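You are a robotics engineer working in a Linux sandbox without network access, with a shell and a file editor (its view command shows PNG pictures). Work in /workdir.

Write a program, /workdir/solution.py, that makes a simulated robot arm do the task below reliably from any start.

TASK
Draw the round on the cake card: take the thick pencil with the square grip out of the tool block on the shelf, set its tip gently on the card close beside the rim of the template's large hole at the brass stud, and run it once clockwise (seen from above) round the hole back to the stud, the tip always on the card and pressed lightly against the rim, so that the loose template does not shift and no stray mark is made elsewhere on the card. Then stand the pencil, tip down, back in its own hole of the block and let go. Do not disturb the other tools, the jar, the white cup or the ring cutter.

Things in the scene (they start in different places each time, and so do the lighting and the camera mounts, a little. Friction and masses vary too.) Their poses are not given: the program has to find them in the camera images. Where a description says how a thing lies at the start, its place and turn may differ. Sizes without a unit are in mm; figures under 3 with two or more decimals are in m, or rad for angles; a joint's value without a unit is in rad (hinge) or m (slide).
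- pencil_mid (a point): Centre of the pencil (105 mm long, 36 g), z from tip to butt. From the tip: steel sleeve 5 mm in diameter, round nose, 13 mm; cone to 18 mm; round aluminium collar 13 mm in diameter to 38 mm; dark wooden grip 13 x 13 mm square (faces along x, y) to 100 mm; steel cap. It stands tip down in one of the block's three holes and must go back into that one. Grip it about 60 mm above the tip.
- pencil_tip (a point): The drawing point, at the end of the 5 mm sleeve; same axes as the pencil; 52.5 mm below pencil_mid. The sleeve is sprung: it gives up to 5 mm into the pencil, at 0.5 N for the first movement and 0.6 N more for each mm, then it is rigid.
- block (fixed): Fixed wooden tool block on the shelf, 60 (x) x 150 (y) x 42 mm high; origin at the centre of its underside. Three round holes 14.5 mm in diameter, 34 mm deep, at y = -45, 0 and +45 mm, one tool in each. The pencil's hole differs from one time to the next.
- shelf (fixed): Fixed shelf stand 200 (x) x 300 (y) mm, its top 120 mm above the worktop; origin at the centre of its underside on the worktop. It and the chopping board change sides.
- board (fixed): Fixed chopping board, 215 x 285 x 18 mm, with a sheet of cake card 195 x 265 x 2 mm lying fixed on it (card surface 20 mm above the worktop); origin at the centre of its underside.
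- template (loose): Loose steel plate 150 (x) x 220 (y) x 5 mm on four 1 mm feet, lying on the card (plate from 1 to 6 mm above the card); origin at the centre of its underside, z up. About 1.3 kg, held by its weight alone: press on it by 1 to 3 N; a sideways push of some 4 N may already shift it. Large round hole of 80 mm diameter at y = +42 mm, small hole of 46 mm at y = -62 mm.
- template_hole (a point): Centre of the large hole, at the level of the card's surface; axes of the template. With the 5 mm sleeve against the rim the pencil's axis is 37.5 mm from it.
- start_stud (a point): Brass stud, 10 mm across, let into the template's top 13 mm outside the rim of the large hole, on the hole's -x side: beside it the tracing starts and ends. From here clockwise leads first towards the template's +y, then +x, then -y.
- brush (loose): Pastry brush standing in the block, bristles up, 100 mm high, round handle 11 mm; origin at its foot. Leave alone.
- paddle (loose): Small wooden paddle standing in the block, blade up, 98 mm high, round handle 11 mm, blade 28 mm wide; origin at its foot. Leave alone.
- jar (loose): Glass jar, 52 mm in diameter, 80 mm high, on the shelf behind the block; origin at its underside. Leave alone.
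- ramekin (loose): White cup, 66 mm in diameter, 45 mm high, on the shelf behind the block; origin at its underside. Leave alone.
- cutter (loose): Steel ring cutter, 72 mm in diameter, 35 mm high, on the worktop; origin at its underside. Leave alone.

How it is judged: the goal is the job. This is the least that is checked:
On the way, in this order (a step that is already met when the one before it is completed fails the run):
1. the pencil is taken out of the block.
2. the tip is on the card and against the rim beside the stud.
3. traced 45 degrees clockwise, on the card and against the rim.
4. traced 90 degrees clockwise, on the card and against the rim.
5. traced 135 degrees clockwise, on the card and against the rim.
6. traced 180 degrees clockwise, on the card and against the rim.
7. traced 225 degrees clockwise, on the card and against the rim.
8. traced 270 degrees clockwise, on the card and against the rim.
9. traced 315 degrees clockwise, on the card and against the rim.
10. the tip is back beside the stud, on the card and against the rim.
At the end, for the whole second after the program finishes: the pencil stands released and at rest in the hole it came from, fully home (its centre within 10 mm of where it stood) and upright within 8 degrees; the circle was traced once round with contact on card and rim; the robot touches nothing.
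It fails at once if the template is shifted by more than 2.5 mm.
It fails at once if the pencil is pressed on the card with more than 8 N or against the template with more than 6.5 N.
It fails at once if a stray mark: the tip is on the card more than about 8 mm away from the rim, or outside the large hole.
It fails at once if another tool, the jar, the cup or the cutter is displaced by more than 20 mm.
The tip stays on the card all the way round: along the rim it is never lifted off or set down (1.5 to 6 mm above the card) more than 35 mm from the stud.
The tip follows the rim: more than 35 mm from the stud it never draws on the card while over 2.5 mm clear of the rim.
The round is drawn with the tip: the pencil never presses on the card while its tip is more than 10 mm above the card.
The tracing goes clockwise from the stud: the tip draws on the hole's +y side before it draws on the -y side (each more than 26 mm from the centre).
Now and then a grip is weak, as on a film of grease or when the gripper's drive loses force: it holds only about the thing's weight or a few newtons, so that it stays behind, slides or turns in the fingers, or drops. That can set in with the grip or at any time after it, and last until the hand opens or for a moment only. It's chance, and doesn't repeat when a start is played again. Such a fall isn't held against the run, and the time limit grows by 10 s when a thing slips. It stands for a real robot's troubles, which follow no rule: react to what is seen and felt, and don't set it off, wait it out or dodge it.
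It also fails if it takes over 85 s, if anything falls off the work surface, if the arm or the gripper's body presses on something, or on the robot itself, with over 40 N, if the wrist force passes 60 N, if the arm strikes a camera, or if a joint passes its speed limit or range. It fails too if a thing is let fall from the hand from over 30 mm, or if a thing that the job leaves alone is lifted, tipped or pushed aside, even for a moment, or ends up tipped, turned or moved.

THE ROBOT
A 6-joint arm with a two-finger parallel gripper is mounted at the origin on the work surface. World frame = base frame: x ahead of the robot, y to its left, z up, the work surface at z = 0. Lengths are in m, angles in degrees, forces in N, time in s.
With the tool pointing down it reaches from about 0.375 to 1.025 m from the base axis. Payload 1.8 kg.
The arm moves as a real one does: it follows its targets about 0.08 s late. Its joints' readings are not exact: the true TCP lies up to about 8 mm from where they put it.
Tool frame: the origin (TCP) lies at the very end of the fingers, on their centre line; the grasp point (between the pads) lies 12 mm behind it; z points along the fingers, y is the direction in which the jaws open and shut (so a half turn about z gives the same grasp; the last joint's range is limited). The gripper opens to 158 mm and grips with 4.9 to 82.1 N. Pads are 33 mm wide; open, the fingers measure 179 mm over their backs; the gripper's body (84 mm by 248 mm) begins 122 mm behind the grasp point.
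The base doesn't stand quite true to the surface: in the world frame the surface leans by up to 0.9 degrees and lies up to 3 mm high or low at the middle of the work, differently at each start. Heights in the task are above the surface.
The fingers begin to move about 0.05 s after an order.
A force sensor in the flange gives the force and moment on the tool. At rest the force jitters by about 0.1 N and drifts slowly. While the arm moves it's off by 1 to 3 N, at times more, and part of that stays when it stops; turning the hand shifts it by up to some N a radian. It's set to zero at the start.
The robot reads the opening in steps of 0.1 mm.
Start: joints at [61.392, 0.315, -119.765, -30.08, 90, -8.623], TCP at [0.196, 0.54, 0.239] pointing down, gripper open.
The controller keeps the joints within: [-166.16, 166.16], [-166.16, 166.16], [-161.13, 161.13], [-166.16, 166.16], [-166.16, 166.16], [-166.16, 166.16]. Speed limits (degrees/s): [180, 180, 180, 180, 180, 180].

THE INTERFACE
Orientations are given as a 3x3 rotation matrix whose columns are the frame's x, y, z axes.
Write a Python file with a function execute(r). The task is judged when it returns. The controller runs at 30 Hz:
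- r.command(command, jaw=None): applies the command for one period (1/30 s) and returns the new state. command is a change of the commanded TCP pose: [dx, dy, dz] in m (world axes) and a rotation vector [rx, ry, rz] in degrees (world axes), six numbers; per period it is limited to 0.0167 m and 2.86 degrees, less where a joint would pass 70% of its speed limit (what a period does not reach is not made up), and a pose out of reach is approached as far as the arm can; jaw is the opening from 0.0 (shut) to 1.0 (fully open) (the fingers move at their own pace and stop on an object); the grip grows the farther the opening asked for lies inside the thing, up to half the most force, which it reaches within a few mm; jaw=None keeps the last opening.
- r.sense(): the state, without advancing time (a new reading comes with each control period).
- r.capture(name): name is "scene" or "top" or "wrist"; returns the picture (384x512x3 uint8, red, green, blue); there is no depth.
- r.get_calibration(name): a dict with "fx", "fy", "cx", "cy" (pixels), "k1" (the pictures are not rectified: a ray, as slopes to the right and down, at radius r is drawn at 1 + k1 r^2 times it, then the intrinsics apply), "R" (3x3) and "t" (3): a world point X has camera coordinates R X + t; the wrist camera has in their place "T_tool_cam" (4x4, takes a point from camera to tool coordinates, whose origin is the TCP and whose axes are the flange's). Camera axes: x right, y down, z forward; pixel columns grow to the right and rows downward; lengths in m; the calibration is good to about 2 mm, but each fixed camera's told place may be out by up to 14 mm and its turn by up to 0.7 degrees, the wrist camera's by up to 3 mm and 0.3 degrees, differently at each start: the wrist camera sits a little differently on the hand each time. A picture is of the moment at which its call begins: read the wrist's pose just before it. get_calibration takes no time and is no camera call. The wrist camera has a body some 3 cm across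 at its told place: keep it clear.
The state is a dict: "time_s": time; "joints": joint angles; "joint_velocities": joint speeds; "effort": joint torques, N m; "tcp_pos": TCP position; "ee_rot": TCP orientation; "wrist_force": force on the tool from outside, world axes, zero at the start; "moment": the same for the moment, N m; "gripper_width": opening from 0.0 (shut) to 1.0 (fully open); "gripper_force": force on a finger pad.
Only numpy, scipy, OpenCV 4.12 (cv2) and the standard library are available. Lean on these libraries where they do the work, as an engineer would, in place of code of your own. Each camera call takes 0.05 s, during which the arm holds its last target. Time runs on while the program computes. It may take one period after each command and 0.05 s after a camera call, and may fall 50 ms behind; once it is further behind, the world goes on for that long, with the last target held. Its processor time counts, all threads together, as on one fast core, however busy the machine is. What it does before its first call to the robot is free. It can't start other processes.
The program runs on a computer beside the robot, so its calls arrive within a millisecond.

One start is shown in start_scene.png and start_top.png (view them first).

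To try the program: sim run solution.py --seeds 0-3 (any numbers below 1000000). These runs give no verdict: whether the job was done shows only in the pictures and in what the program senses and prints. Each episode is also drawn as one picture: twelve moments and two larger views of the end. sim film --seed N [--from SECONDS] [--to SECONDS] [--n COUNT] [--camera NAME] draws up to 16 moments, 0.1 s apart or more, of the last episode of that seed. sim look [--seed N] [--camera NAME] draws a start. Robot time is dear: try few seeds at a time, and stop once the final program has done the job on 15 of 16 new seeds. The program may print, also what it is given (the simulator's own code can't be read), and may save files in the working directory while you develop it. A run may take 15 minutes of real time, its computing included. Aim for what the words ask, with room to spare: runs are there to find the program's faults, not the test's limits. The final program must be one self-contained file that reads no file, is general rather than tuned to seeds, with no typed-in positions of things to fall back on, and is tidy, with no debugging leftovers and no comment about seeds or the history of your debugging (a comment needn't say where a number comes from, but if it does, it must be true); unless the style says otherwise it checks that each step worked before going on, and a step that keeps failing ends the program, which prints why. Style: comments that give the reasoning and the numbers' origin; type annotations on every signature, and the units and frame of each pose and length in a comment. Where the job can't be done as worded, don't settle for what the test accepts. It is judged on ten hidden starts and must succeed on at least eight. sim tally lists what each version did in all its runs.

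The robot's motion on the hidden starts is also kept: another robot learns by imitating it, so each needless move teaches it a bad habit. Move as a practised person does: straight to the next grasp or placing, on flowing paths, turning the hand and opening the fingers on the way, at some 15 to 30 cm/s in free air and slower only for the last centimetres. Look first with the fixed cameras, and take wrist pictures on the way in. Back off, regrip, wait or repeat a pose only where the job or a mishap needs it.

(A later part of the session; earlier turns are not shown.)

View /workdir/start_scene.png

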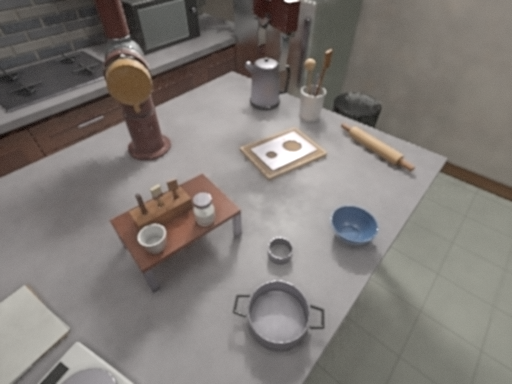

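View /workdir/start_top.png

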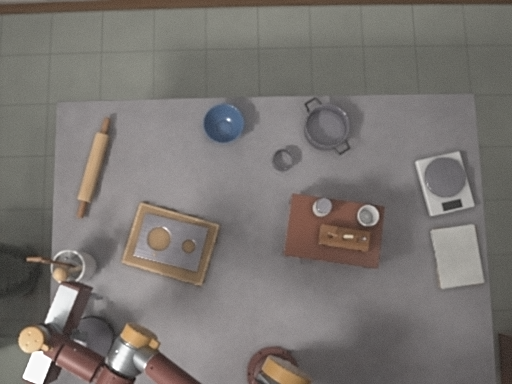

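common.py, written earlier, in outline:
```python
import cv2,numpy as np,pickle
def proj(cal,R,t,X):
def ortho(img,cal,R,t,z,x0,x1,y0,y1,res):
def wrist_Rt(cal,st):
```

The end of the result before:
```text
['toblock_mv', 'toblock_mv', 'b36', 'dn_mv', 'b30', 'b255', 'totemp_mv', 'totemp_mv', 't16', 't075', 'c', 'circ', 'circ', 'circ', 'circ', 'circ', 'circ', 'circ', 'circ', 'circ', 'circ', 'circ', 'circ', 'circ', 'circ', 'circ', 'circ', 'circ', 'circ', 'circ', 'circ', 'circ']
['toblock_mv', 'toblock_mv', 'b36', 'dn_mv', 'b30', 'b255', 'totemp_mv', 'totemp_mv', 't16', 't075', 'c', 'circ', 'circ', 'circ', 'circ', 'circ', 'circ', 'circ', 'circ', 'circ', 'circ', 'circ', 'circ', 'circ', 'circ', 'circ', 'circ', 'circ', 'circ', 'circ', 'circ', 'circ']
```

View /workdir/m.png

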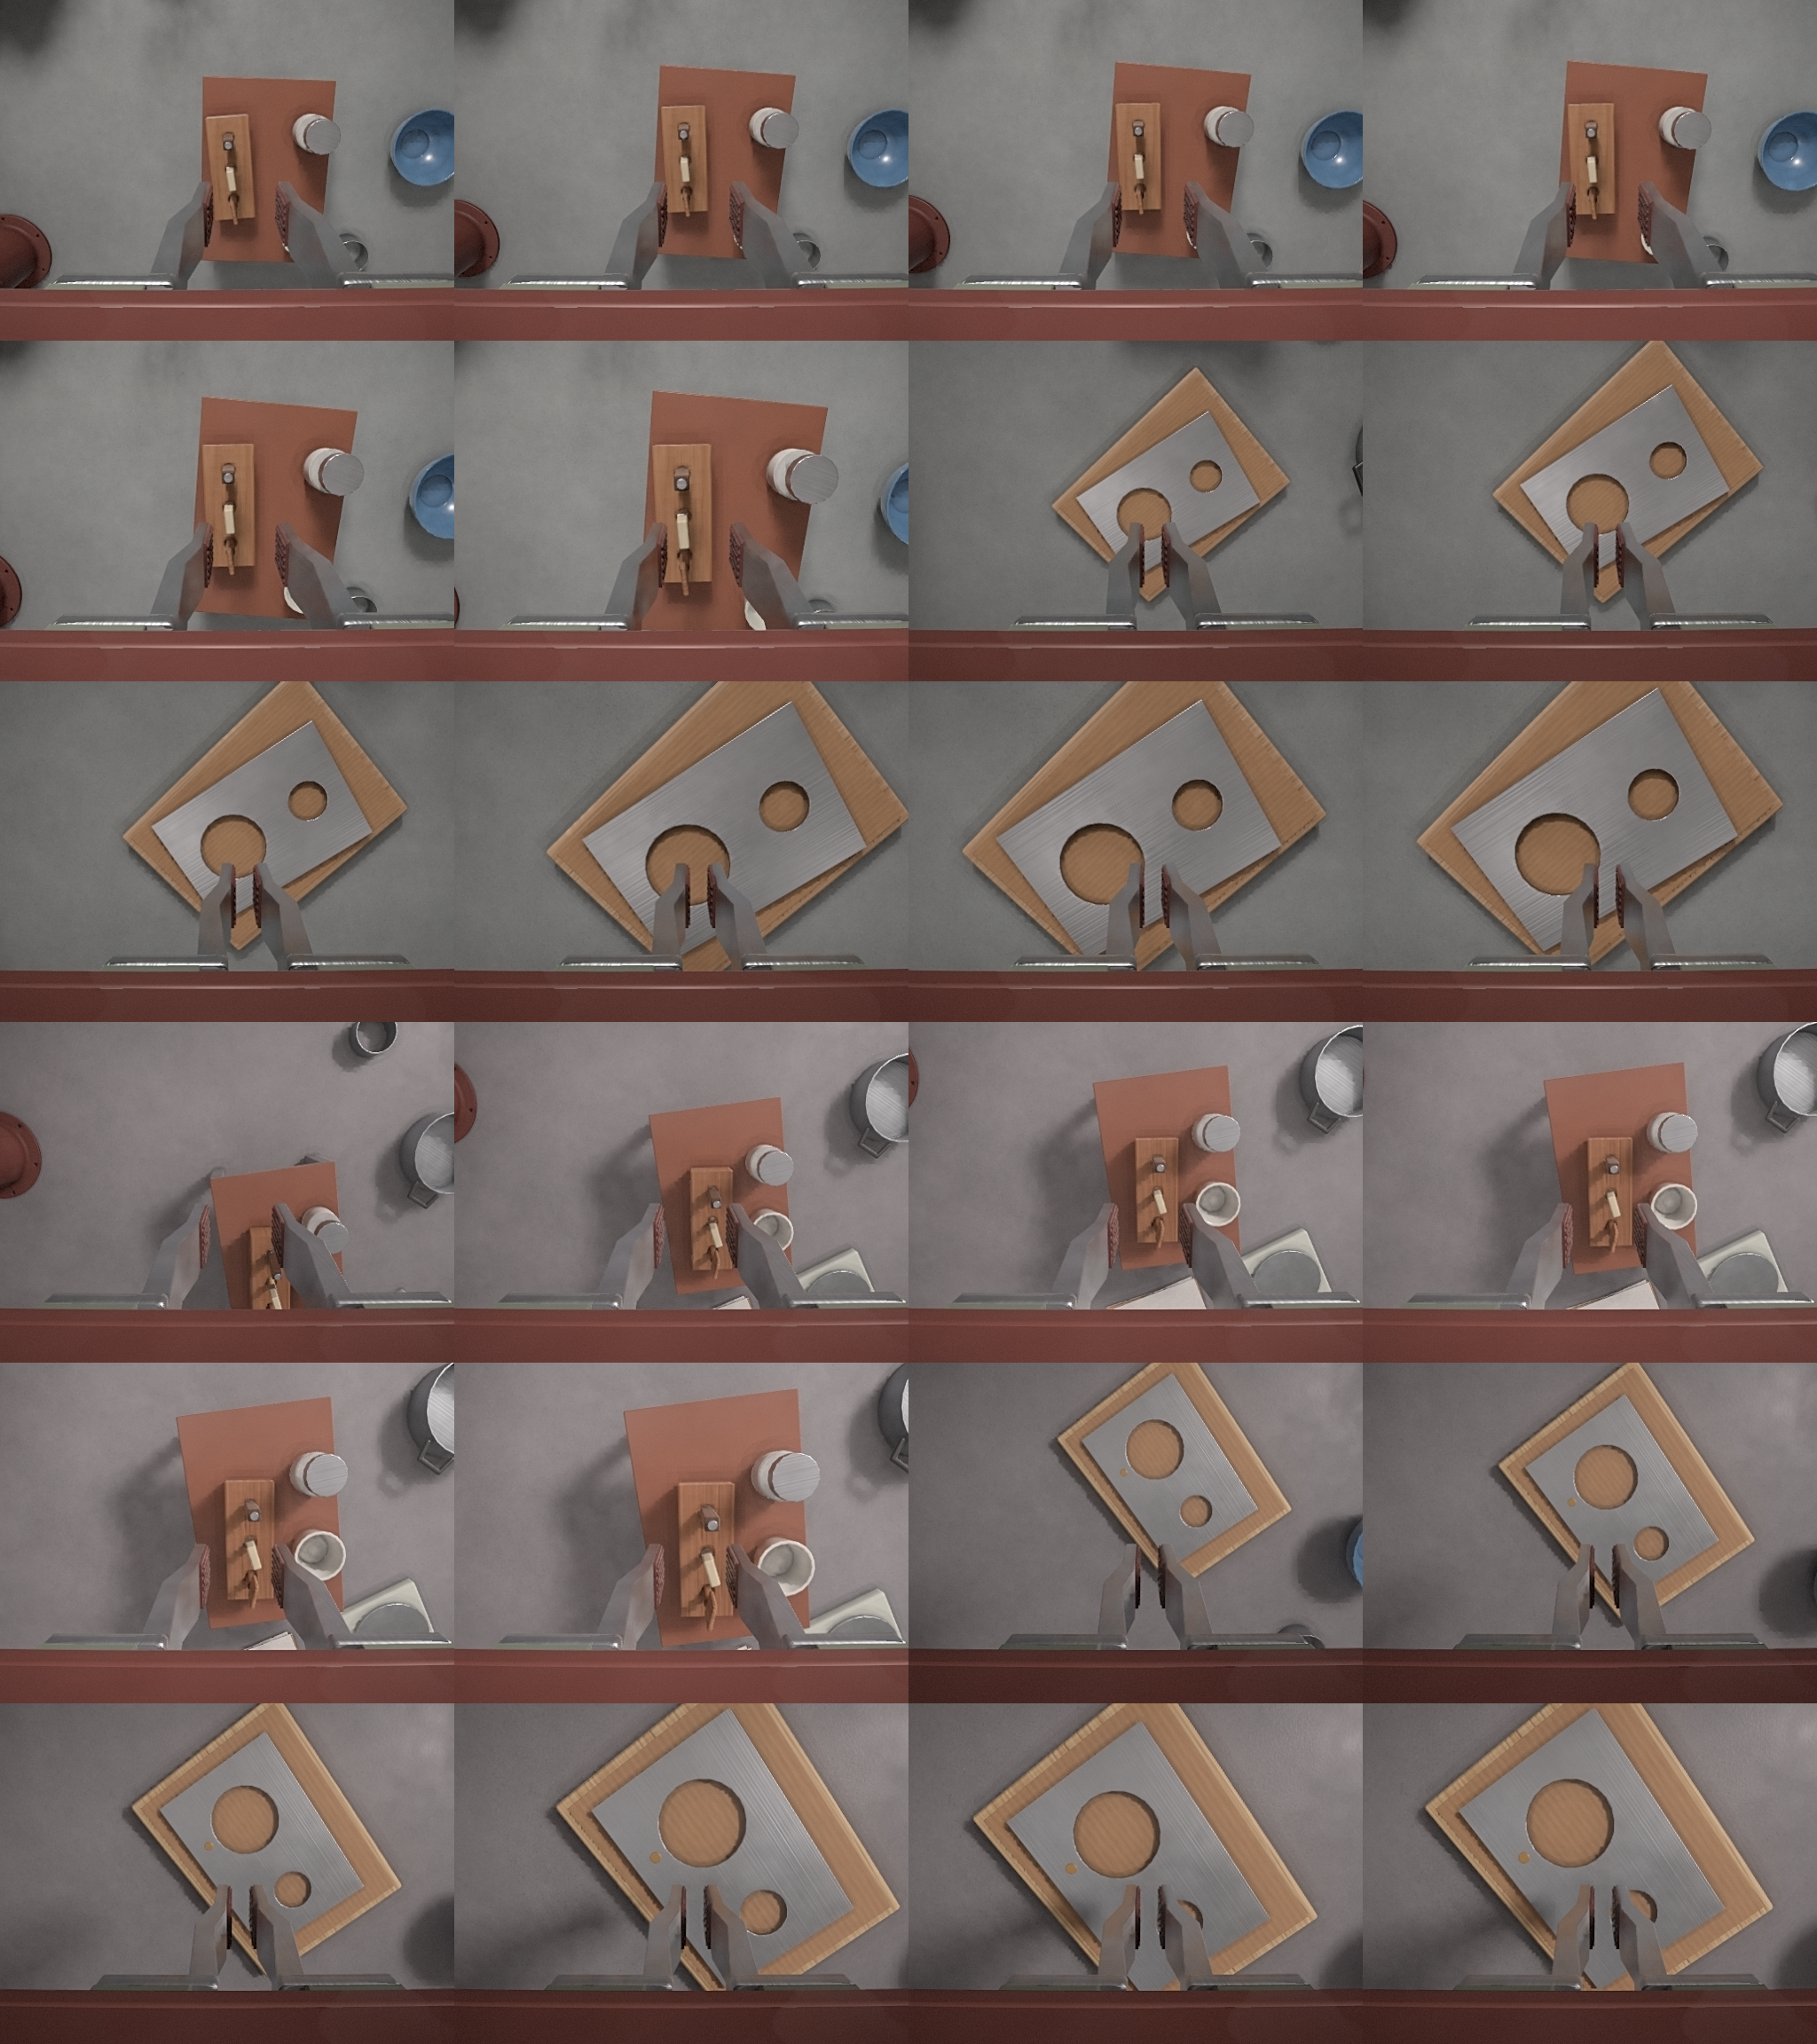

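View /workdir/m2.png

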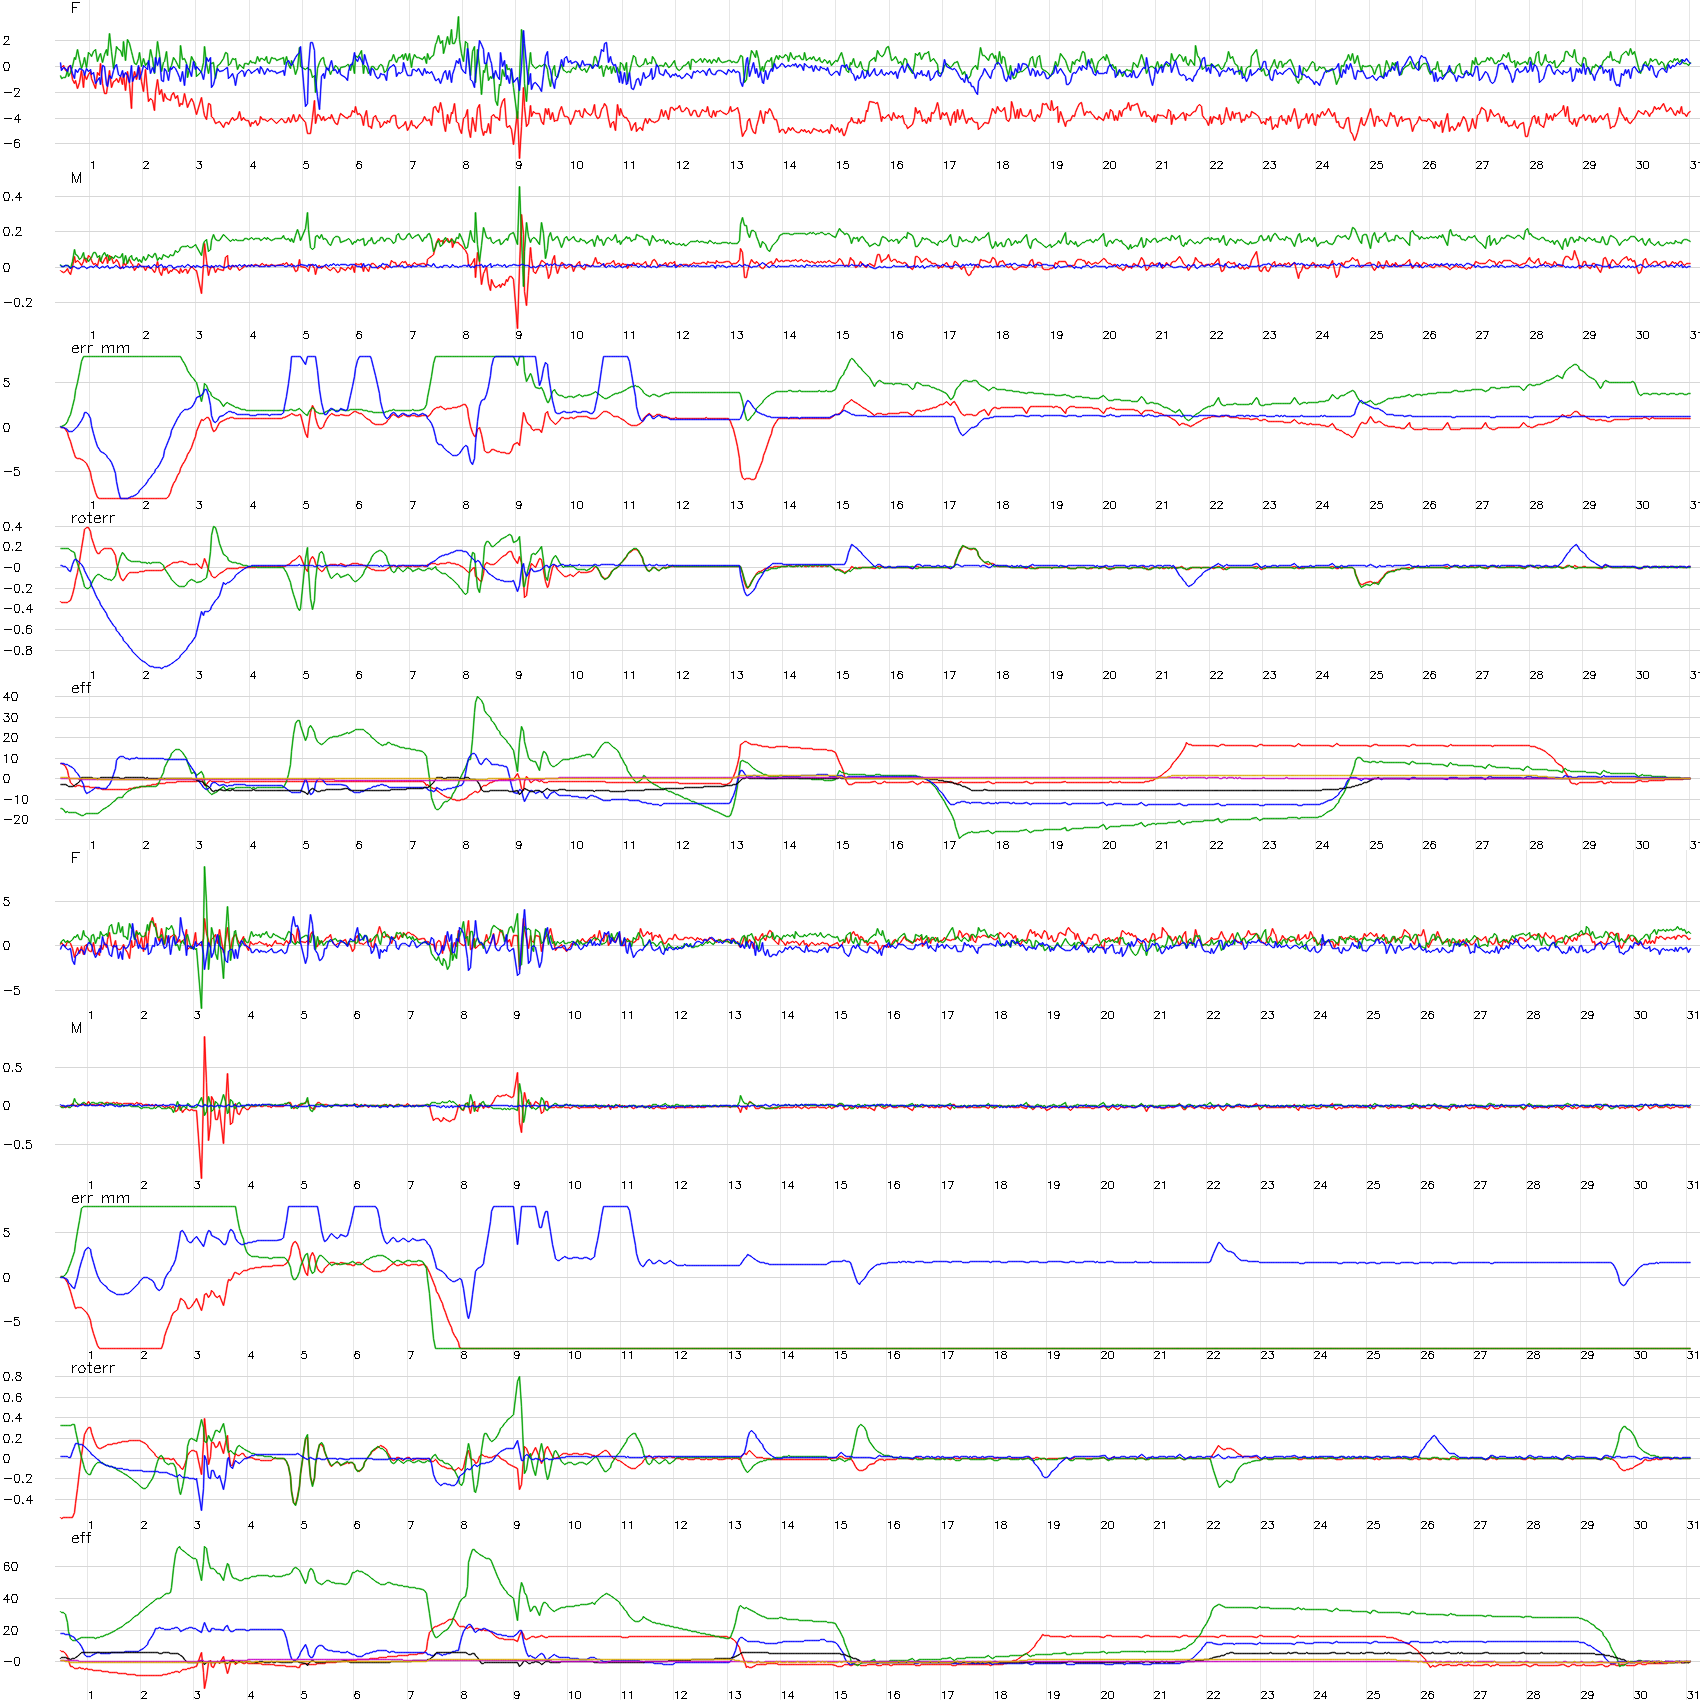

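```bash
cd /workdir; cat > a2.py <<'E'
from common import *
from scipy.spatial.transform import Rotation as Rot
from scipy.optimize import least_squares
L=[pickle.load(open(f'data/ex1_{k}.pkl','rb'))[0] for k in (81232,92205)]
A=L[0]+L[1]
q=np.radians([l['joints'] for l in A]);p=np.array([l['tcp_pos'] for l in A]);R=np.array([l['ee_rot'] for l in A])
print(np.degrees(q[::80]));print(p[::80])
# planar model
import itertools
c,s=np.cos(q[:,0]),np.sin(q[:,0])
rad=c*p[:,0]+s*p[:,1];lat=-s*p[:,0]+c*p[:,1]
zt=R[:,:,2];zr=c*zt[:,0]+s*zt[:,1];zl=-s*zt[:,0]+c*zt[:,1]
for s3,s4 in itertools.product((1,-1),(1,-1)):
    a2=q[:,1];a3=a2+s3*q[:,2];a4=a3+s4*q[:,3]
    print(s3,s4,np.degrees(a4).mean(),np.degrees(a4).std())
    X=np.c_[np.sin(a2),np.cos(a2),np.sin(a3),np.cos(a3),zr,np.ones(len(q))]
    for y in (rad,p[:,2]):
        w=np.linalg.lstsq(X,y,rcond=None)[0];print('  ',w,(X@w-y).std())
X=np.c_[zl,np.ones(len(q))];w=np.linalg.lstsq(X,lat,rcond=None)[0];print(w,(X@w-lat).std())
print(np.polyfit(q[:,4]-np.pi/2,zl,1))
yaw=np.degrees(np.arctan2(R[:,1,1],R[:,0,1]));print(np.c_[yaw,np.degrees(q[:,0]),np.degrees(q[:,5])][::150])
print(np.diff([l['time_s'] for l in L[0]])[85:110])
E
python3 a2.py
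```

```text
[[  61.3937    0.3147 -119.7666  -29.6993   90.0033   -8.6225]
 [  14.8518  -12.7621 -112.3369   -9.7065   90.0516  -75.8323]
 [  13.5685  -10.9674 -120.9725  -20.1314   90.0078  -79.4516]
 [ -38.3706   -5.6865 -121.6649  -25.6962   89.9074 -131.2411]
 [ -43.3872   17.9677 -128.4689  -56.4357   89.9953 -136.4084]
 [ -40.9258   20.7313 -123.9545  -54.6654   90.0019 -133.9563]
 [ -43.883    21.292  -123.0008  -54.291    89.9854 -136.8763]
 [ -46.9921   18.3166 -127.8524  -56.1637   89.9937 -140.002 ]
 [ -45.6569   14.8557 -133.2605  -58.1132   90.0132 -138.6928]
 [ -41.198    15.4357 -132.3862  -57.8382   90.0161 -134.2281]
 [ -39.6602   19.2235 -126.408   -55.6356   90.0039 -132.7212]
 [  61.149     0.2653 -119.7747  -29.6935   90.0246   -9.0447]
 [ -41.5255  -15.3729 -114.6599   -9.004    89.9622 -116.234 ]
 [ -44.1294   -8.9523 -123.5704  -24.4827   89.9966 -119.1238]
 [  20.215     9.7517 -113.4176  -33.0964   90.0271  -54.7708]
 [  21.3576   23.9507 -118.4142  -52.4151   89.9984  -53.6607]
 [  20.1954   26.874  -113.3732  -50.2256   90.0009  -54.8175]
 [  18.0759   24.1409 -118.0823  -52.2229   89.9985  -56.9389]
 [  19.5288   20.8817 -123.5766  -54.4572   90.0007  -55.4871]
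 [  23.4841   21.6275 -122.3413  -53.9727   90.0021  -51.5325]
 [  24.6945   25.3486 -116.0087  -51.3581   90.0015  -50.4546]
 [  21.6564   27.2641 -112.6607  -49.9259   90.0021  -53.3622]]
[[ 0.1955  0.5386  0.2372]
 [ 0.4785  0.2164  0.3695]
 [ 0.4777  0.204   0.298 ]
 [ 0.4719 -0.2642  0.262 ]
 [ 0.4758 -0.3311  0.076 ]
 [ 0.5131 -0.3307  0.076 ]
 [ 0.5    -0.3614  0.0762]
 [ 0.4569 -0.3634  0.0762]
 [ 0.4386 -0.3253  0.0762]
 [ 0.4674 -0.2944  0.0763]
 [ 0.5073 -0.3086  0.0762]
 [ 0.1977  0.5378  0.2376]
 [ 0.4285 -0.2645  0.3651]
 [ 0.4286 -0.2957  0.2684]
 [ 0.5615  0.2988  0.2123]
 [ 0.5664  0.3141  0.0768]
 [ 0.6033  0.3138  0.0765]
 [ 0.5853  0.2817  0.0767]
 [ 0.5431  0.2841  0.0767]
 [ 0.53    0.3243  0.0767]
 [ 0.5614  0.3531  0.0766]
 [ 0.5995  0.3308  0.0767]]
1 1 -153.3377442631886 11.823144394056264
   [0.0031 0.7181 0.1911 0.3839 0.2911 0.2027] 0.003360401566674856
   [-0.6998  0.0524 -0.3314  0.1975  0.1764  0.0001] 0.003211599776338013
1 -1 -67.0293077871549 29.987467182564536
   [0.0031 0.7181 0.1911 0.3839 0.2911 0.2027] 0.003360401566674856
   [-0.6998  0.0524 -0.3314  0.1975  0.1764  0.0001] 0.003211599776338013
-1 1 90.00159293814437 0.12888590315789591
   [ 0.4517 -0.      0.423  -0.      0.3055  0.2   ] 1.3631451983978073e-06
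   [ 0.      0.4518  0.      0.423   0.1996 -0.0012] 2.0939258486490006e-06
-1 -1 176.31002941417802 32.73064027705075
   [ 0.4517 -0.      0.423  -0.      0.3055  0.2   ] 1.3631451983978073e-06
   [ 0.      0.4518  0.      0.423   0.1996 -0.0012] 2.0939258486490006e-06
[0.3053 0.0862] 5.597692390839962e-17
[1. 0.]
[[ -19.984    61.3937   -8.6225]
 [   3.0158   13.5626  -79.4532]
 [   3.0236  -43.3829 -136.4066]
 [   3.0031  -42.266  -135.2691]
 [   2.9269  -47.1579 -140.0848]
 [   3.0172  -40.0995 -133.1167]
 [ -19.3016   50.3966  -20.3019]
 [ -15.0032  -44.1267 -119.1235]
 [ -14.9817   21.3576  -53.6607]
 [ -14.9889   18.2033  -56.8078]
 [ -14.9858   22.5811  -52.4332]
 [ -15.0037   22.9462  -52.0502]]
[0.0334 0.0333 0.0333 0.0834 0.0333 0.0333 0.0334 0.0333 0.0333 0.0334 0.0333 0.0333 0.0334 0.0333 0.0333 0.0334 0.0333 0.0333 0.0334 0.0333 0.0333 0.0334 0.0333 0.0333
 0.0334]
```

```bash
cd /workdir; cat >> common.py <<'E'
def ik(p):
    p=np.atleast_2d(p);rr=np.hypot(p[:,0],p[:,1]);q1=np.arctan2(p[:,1],p[:,0])-np.arcsin(.0862/rr)
    u=np.sqrt(rr**2-.0862**2)-.2;v=p[:,2]+.0012;d=np.hypot(u,v)
    a2=np.arctan2(u,v)-np.arccos((.4517**2+d*d-.423**2)/(2*.4517*d));a3=np.arctan2(u-.4517*np.sin(a2),v-.4517*np.cos(a2))
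    return np.c_[q1,a2,a2-a3,np.pi/2-a3]
E
cat > a3.py <<'E'
from common import *
S=[]
for k in (81232,92205):
    log=pickle.load(open(f'data/ex1_{k}.pkl','rb'))[0]
    g=lambda k:np.array([l[k] for l in log]);t=g('time_s')
    i=np.searchsorted(t,14.7);off=(g('tcp_pos')-g('cmd'))[i];print(off,g('tcp_pos')[0],np.degrees(ik(g('tcp_pos')[i])),g('joints')[i])
    qc=np.degrees(ik(g('cmd')+off));q=g('joints');m=t>11
    qd=np.array([np.interp(t-.08+.0,t,qc[:,j]) for j in range(4)]).T
    S+=[('e',t[m],(qd-q[:,:4])[m]),('tau',t[m],(g('effort')-g('effort')[i])[m]),('v',t[m],np.clip(g('joint_velocities')[m][:,:4],-4,4))]
    c=np.array([l['tag']=='circ' for l in log]);F=g('wrist_force')[c];M=g('moment')[c]
    print(F.std(0),M.std(0));print(np.corrcoef(np.c_[F,M].T));print(np.polyfit(F[:,0],M[:,1],1),np.polyfit(F[:,1],M[:,0],1))
    print([np.corrcoef(F[:-n,2],F[n:,2])[0,1].round(2) for n in (1,2,3,5,10,20,40)],[np.corrcoef(M[:-n,0],M[n:,0])[0,1].round(2) for n in (1,2,3,5,10,20,40)])
    S+=[('M',t[m],(g('moment')-g('moment')[i])[m]),('F',t[m],(g('wrist_force')-g('wrist_force')[i])[m])]
plot(S,'m2.png',H=200)
E
python3 a3.py
```

View /workdir/m2.png

```text
[0.0009 0.004  0.001 ] [0.1955 0.5386 0.2372] [[ -40.9239   20.7292 -123.9725  -54.7017]] [ -40.9268   20.7325 -123.9538  -54.666    90.0002 -133.9559]
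[0.531  0.5302 0.4581] [0.0214 0.0218 0.0062]
[[ 1.      0.0345  0.0098  0.0265 -0.8133 -0.1443]
 [ 0.0345  1.      0.0835  0.8289 -0.0379 -0.5921]
 [ 0.0098  0.0835  1.      0.0861  0.145  -0.1045]
 [ 0.0265  0.8289  0.0861  1.     -0.0507 -0.4927]
 [-0.8133 -0.0379  0.145  -0.0507  1.      0.0633]
 [-0.1443 -0.5921 -0.1045 -0.4927  0.0633  1.    ]]
[-0.0334  0.0204] [0.0334 0.0108]
[np.float64(0.62), np.float64(0.42), np.float64(0.25), np.float64(0.07), np.float64(-0.11), np.float64(-0.08), np.float64(0.05)] [np.float64(0.66), np.float64(0.3), np.float64(0.19), np.float64(0.24), np.float64(0.11), np.float64(0.34), np.float64(0.3)]
[-0.0165 -0.0763  0.0014] [0.1953 0.5383 0.2344] [[  20.1964   26.872  -113.3978  -50.2698]] [  20.1945   26.8765 -113.3743  -50.2252   89.9986  -54.818 ]
[0.4602 0.528  0.4112] [0.0146 0.0124 0.0082]
[[ 1.     -0.1019  0.054  -0.0486 -0.3356 -0.5893]
 [-0.1019  1.     -0.0479  0.3394  0.0321  0.5156]
 [ 0.054  -0.0479  1.      0.3105 -0.2169  0.0032]
 [-0.0486  0.3394  0.3105  1.      0.0528  0.1448]
 [-0.3356  0.0321 -0.2169  0.0528  1.      0.0556]
 [-0.5893  0.5156  0.0032  0.1448  0.0556  1.    ]]
[-0.0091  0.008 ] [ 0.0094 -0.0247]
[np.float64(0.57), np.float64(0.38), np.float64(0.23), np.float64(0.11), np.float64(0.06), np.float64(0.06), np.float64(-0.03)] [np.float64(0.3), np.float64(-0.24), np.float64(-0.21), np.float64(0.08), np.float64(0.02), np.float64(0.62), np.float64(0.54)]
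```

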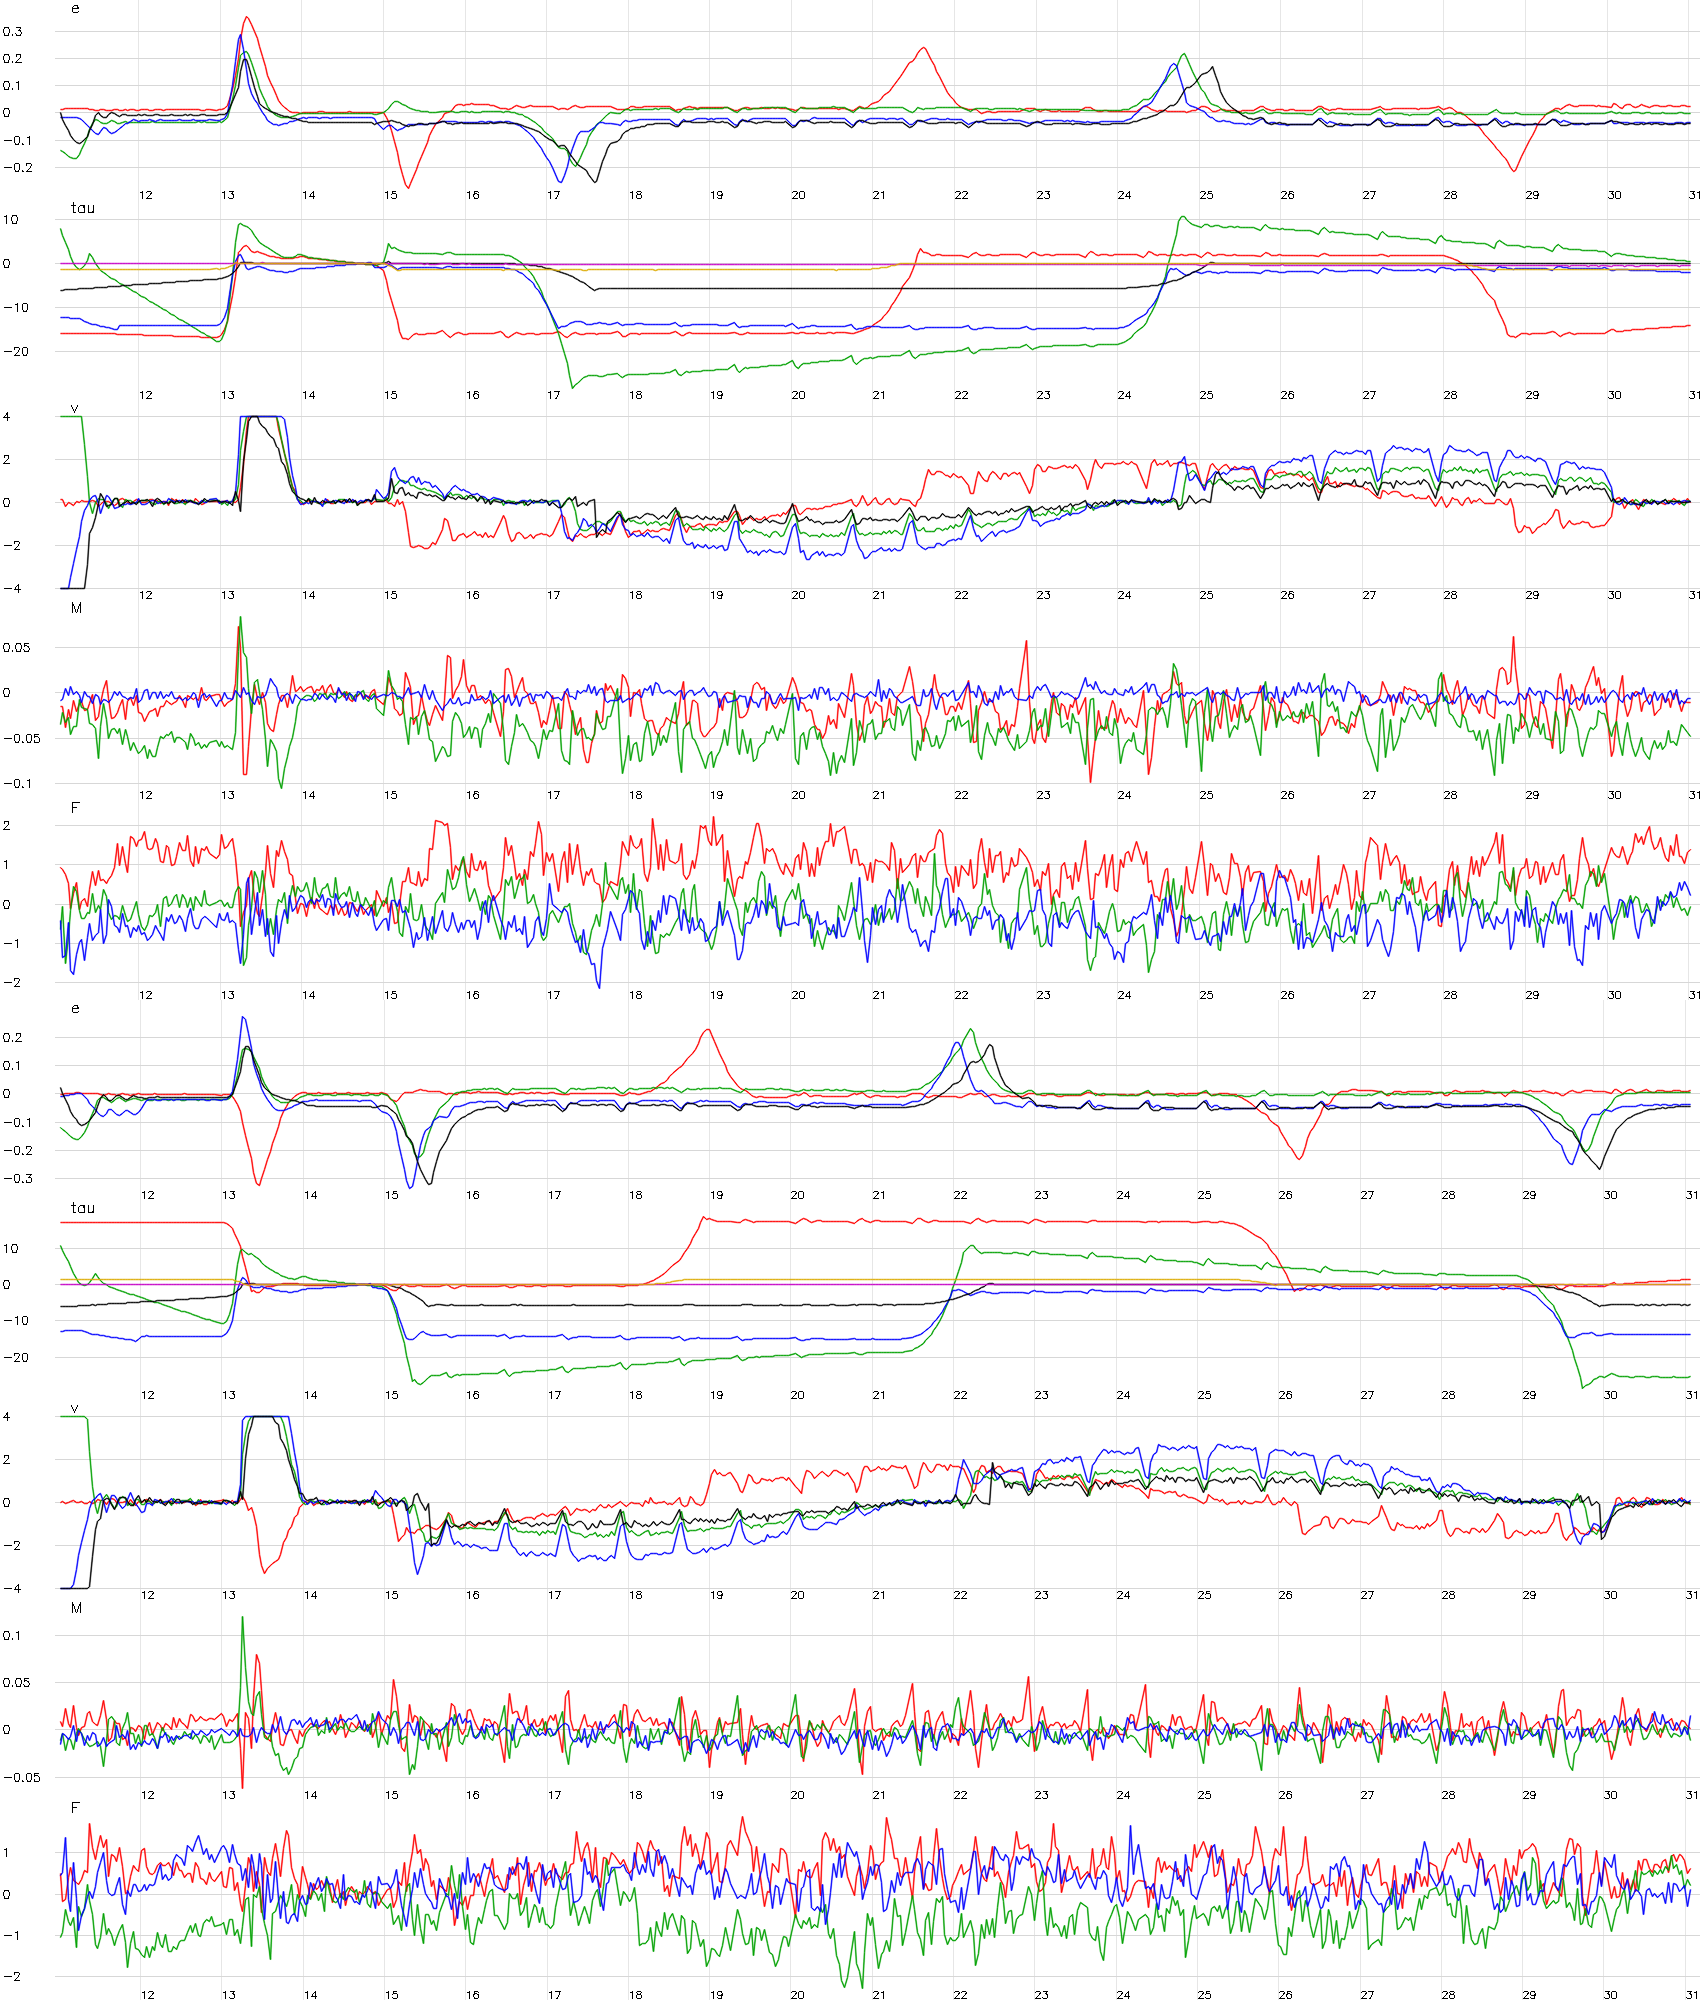

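```bash
cd /workdir; cat > a4.py <<'E'
from common import *
from scipy.optimize import least_squares
from scipy.signal import lfilter
for k in (81232,92205):
    log=pickle.load(open(f'data/ex1_{k}.pkl','rb'))[0]
    g=lambda k:np.array([l[k] for l in log]);t=g('time_s')
    i=np.searchsorted(t,14.7);off=(g('tcp_pos')-g('cmd'))[i]
    qc=np.degrees(ik(g('cmd')+off));q=g('joints');tau=g('effort');v=g('joint_velocities')
    qc=np.c_[qc,qc[:,0]];J=[0,1,2,3,5]
    # command ramps over its period
    tt=np.ravel(np.c_[t-1/30+1e-5,t]);m=t>12
    T=np.arange(11,t[-1],.002)
    for n,j in enumerate(J):
        u=np.interp(T,tt,np.ravel(np.c_[np.r_[qc[0,n],qc[:-1,n]],qc[:,n]]))
        def f(x,ret=False):
            a=np.exp(-.002/abs(x[1]));uf=lfilter([1-a],[1,-a],u-u[0])+u[0]
            ref=np.interp(t[m]-x[0],T,uf);vr=np.interp(t[m]-x[0],T,np.gradient(uf,.002))
            e=ref-q[m,j];tm=t[m];cum=lambda y:np.r_[0,np.cumsum((y[1:]+y[:-1])/2*np.diff(tm))]
            X=np.c_[e,cum(e),vr,v[m,j],tm-tm[0],cum(qc[m,n]-qc[i,n]),cum(qc[m,n]-qc[i,n]).__mul__(0)+1,q[m,1]-q[i,1],q[m,2]-q[i,2]]
            X=np.diff(X[::3],axis=0);y=np.diff(tau[m,j][::3])
            w=np.linalg.lstsq(X,y,rcond=None)[0]
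            return w if ret else X@w-y
        s=least_squares(f,[.03,.03],diff_step=.05);print(j,s.x,f(s.x,True)[:4],s.fun.std())
    c=np.array([l['tag']=='circ' for l in log])
    for j in J:
        mm=c&(abs(v[:,j])>.5);X=np.c_[np.sign(v[mm,j]),v[mm,j],q[mm,1],np.ones(mm.sum())];print(j,np.linalg.lstsq(X,tau[mm,j],rcond=None)[0])
E
python3 a4.py; python3 -c "
from common import *
o=[]
for k in (81232,92205):
    P=pickle.load(open(f'data/ex1_{k}.pkl','rb'))[1]
    a=P[5][2][100:300,180:330,::-1];b=P[9][2][(130 if k==81232 else 50):,170:370,::-1][:200]
    o.append(cv2.resize(np.hstack([a,b]),None,fx=5,fy=5,interpolation=cv2.INTER_CUBIC))
cv2.imwrite('m.png',np.vstack(o))"
```

View /workdir/m.png

```text
0 [0.0201 0.0488] [ 35.1931 103.9824   1.7524  -1.8257] 0.5362676123691661
1 [0.0236 0.0168] [ 67.4017 255.4229   1.227   -3.5299] 0.561468244747013
2 [0.0086 0.0354] [ 28.0768 106.4404   0.1683  -1.0113] 0.24944791137574213
3 [-0.0184  0.0652] [10.4599 41.3556 -0.1648 -0.1968] 0.05250164435991872
5 [0.0225 0.0529] [ 7.0392 27.742   0.0281 -0.0418] 0.018014986395437117
0 [ 8.8456  0.0489 -0.0451  0.5516]
1 [ 13.9032   0.1929  -1.0518 -13.8383]
2 [ 6.3462  0.0531  0.1754 14.7616]
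3 [ 2.8262  0.0041 -0.0009 -5.1646]
5 [ 0.7166 -0.0006 -0.0032  0.0585]
0 [0.0175 0.0528] [ 34.6646 104.3417   1.1471  -1.4056] 0.5377996275935015
1 [0.0264 0.0461] [ 79.8562 246.847    1.9107  -2.5798] 0.5085600654523188
2 [ 0.0301 -0.0002] [ 24.6631 112.4692   0.2368  -1.2939] 0.2853130842845374
3 [-0.0003  0.0397] [10.9727 43.3936 -0.1396 -0.2963] 0.06794731053000444
5 [0.017  0.0579] [ 6.6845 27.9796  0.0232 -0.0512] 0.018452698499665604
0 [ 8.8488  0.0289 -0.0486  0.8733]
1 [ 14.0656   0.2538  -1.0389 -13.8625]
2 [ 6.4264  0.0363  0.1966 14.5576]
3 [ 2.8085  0.0263  0.0008 -5.1959]
5 [ 0.7182 -0.0069 -0.0048  0.1151]
```

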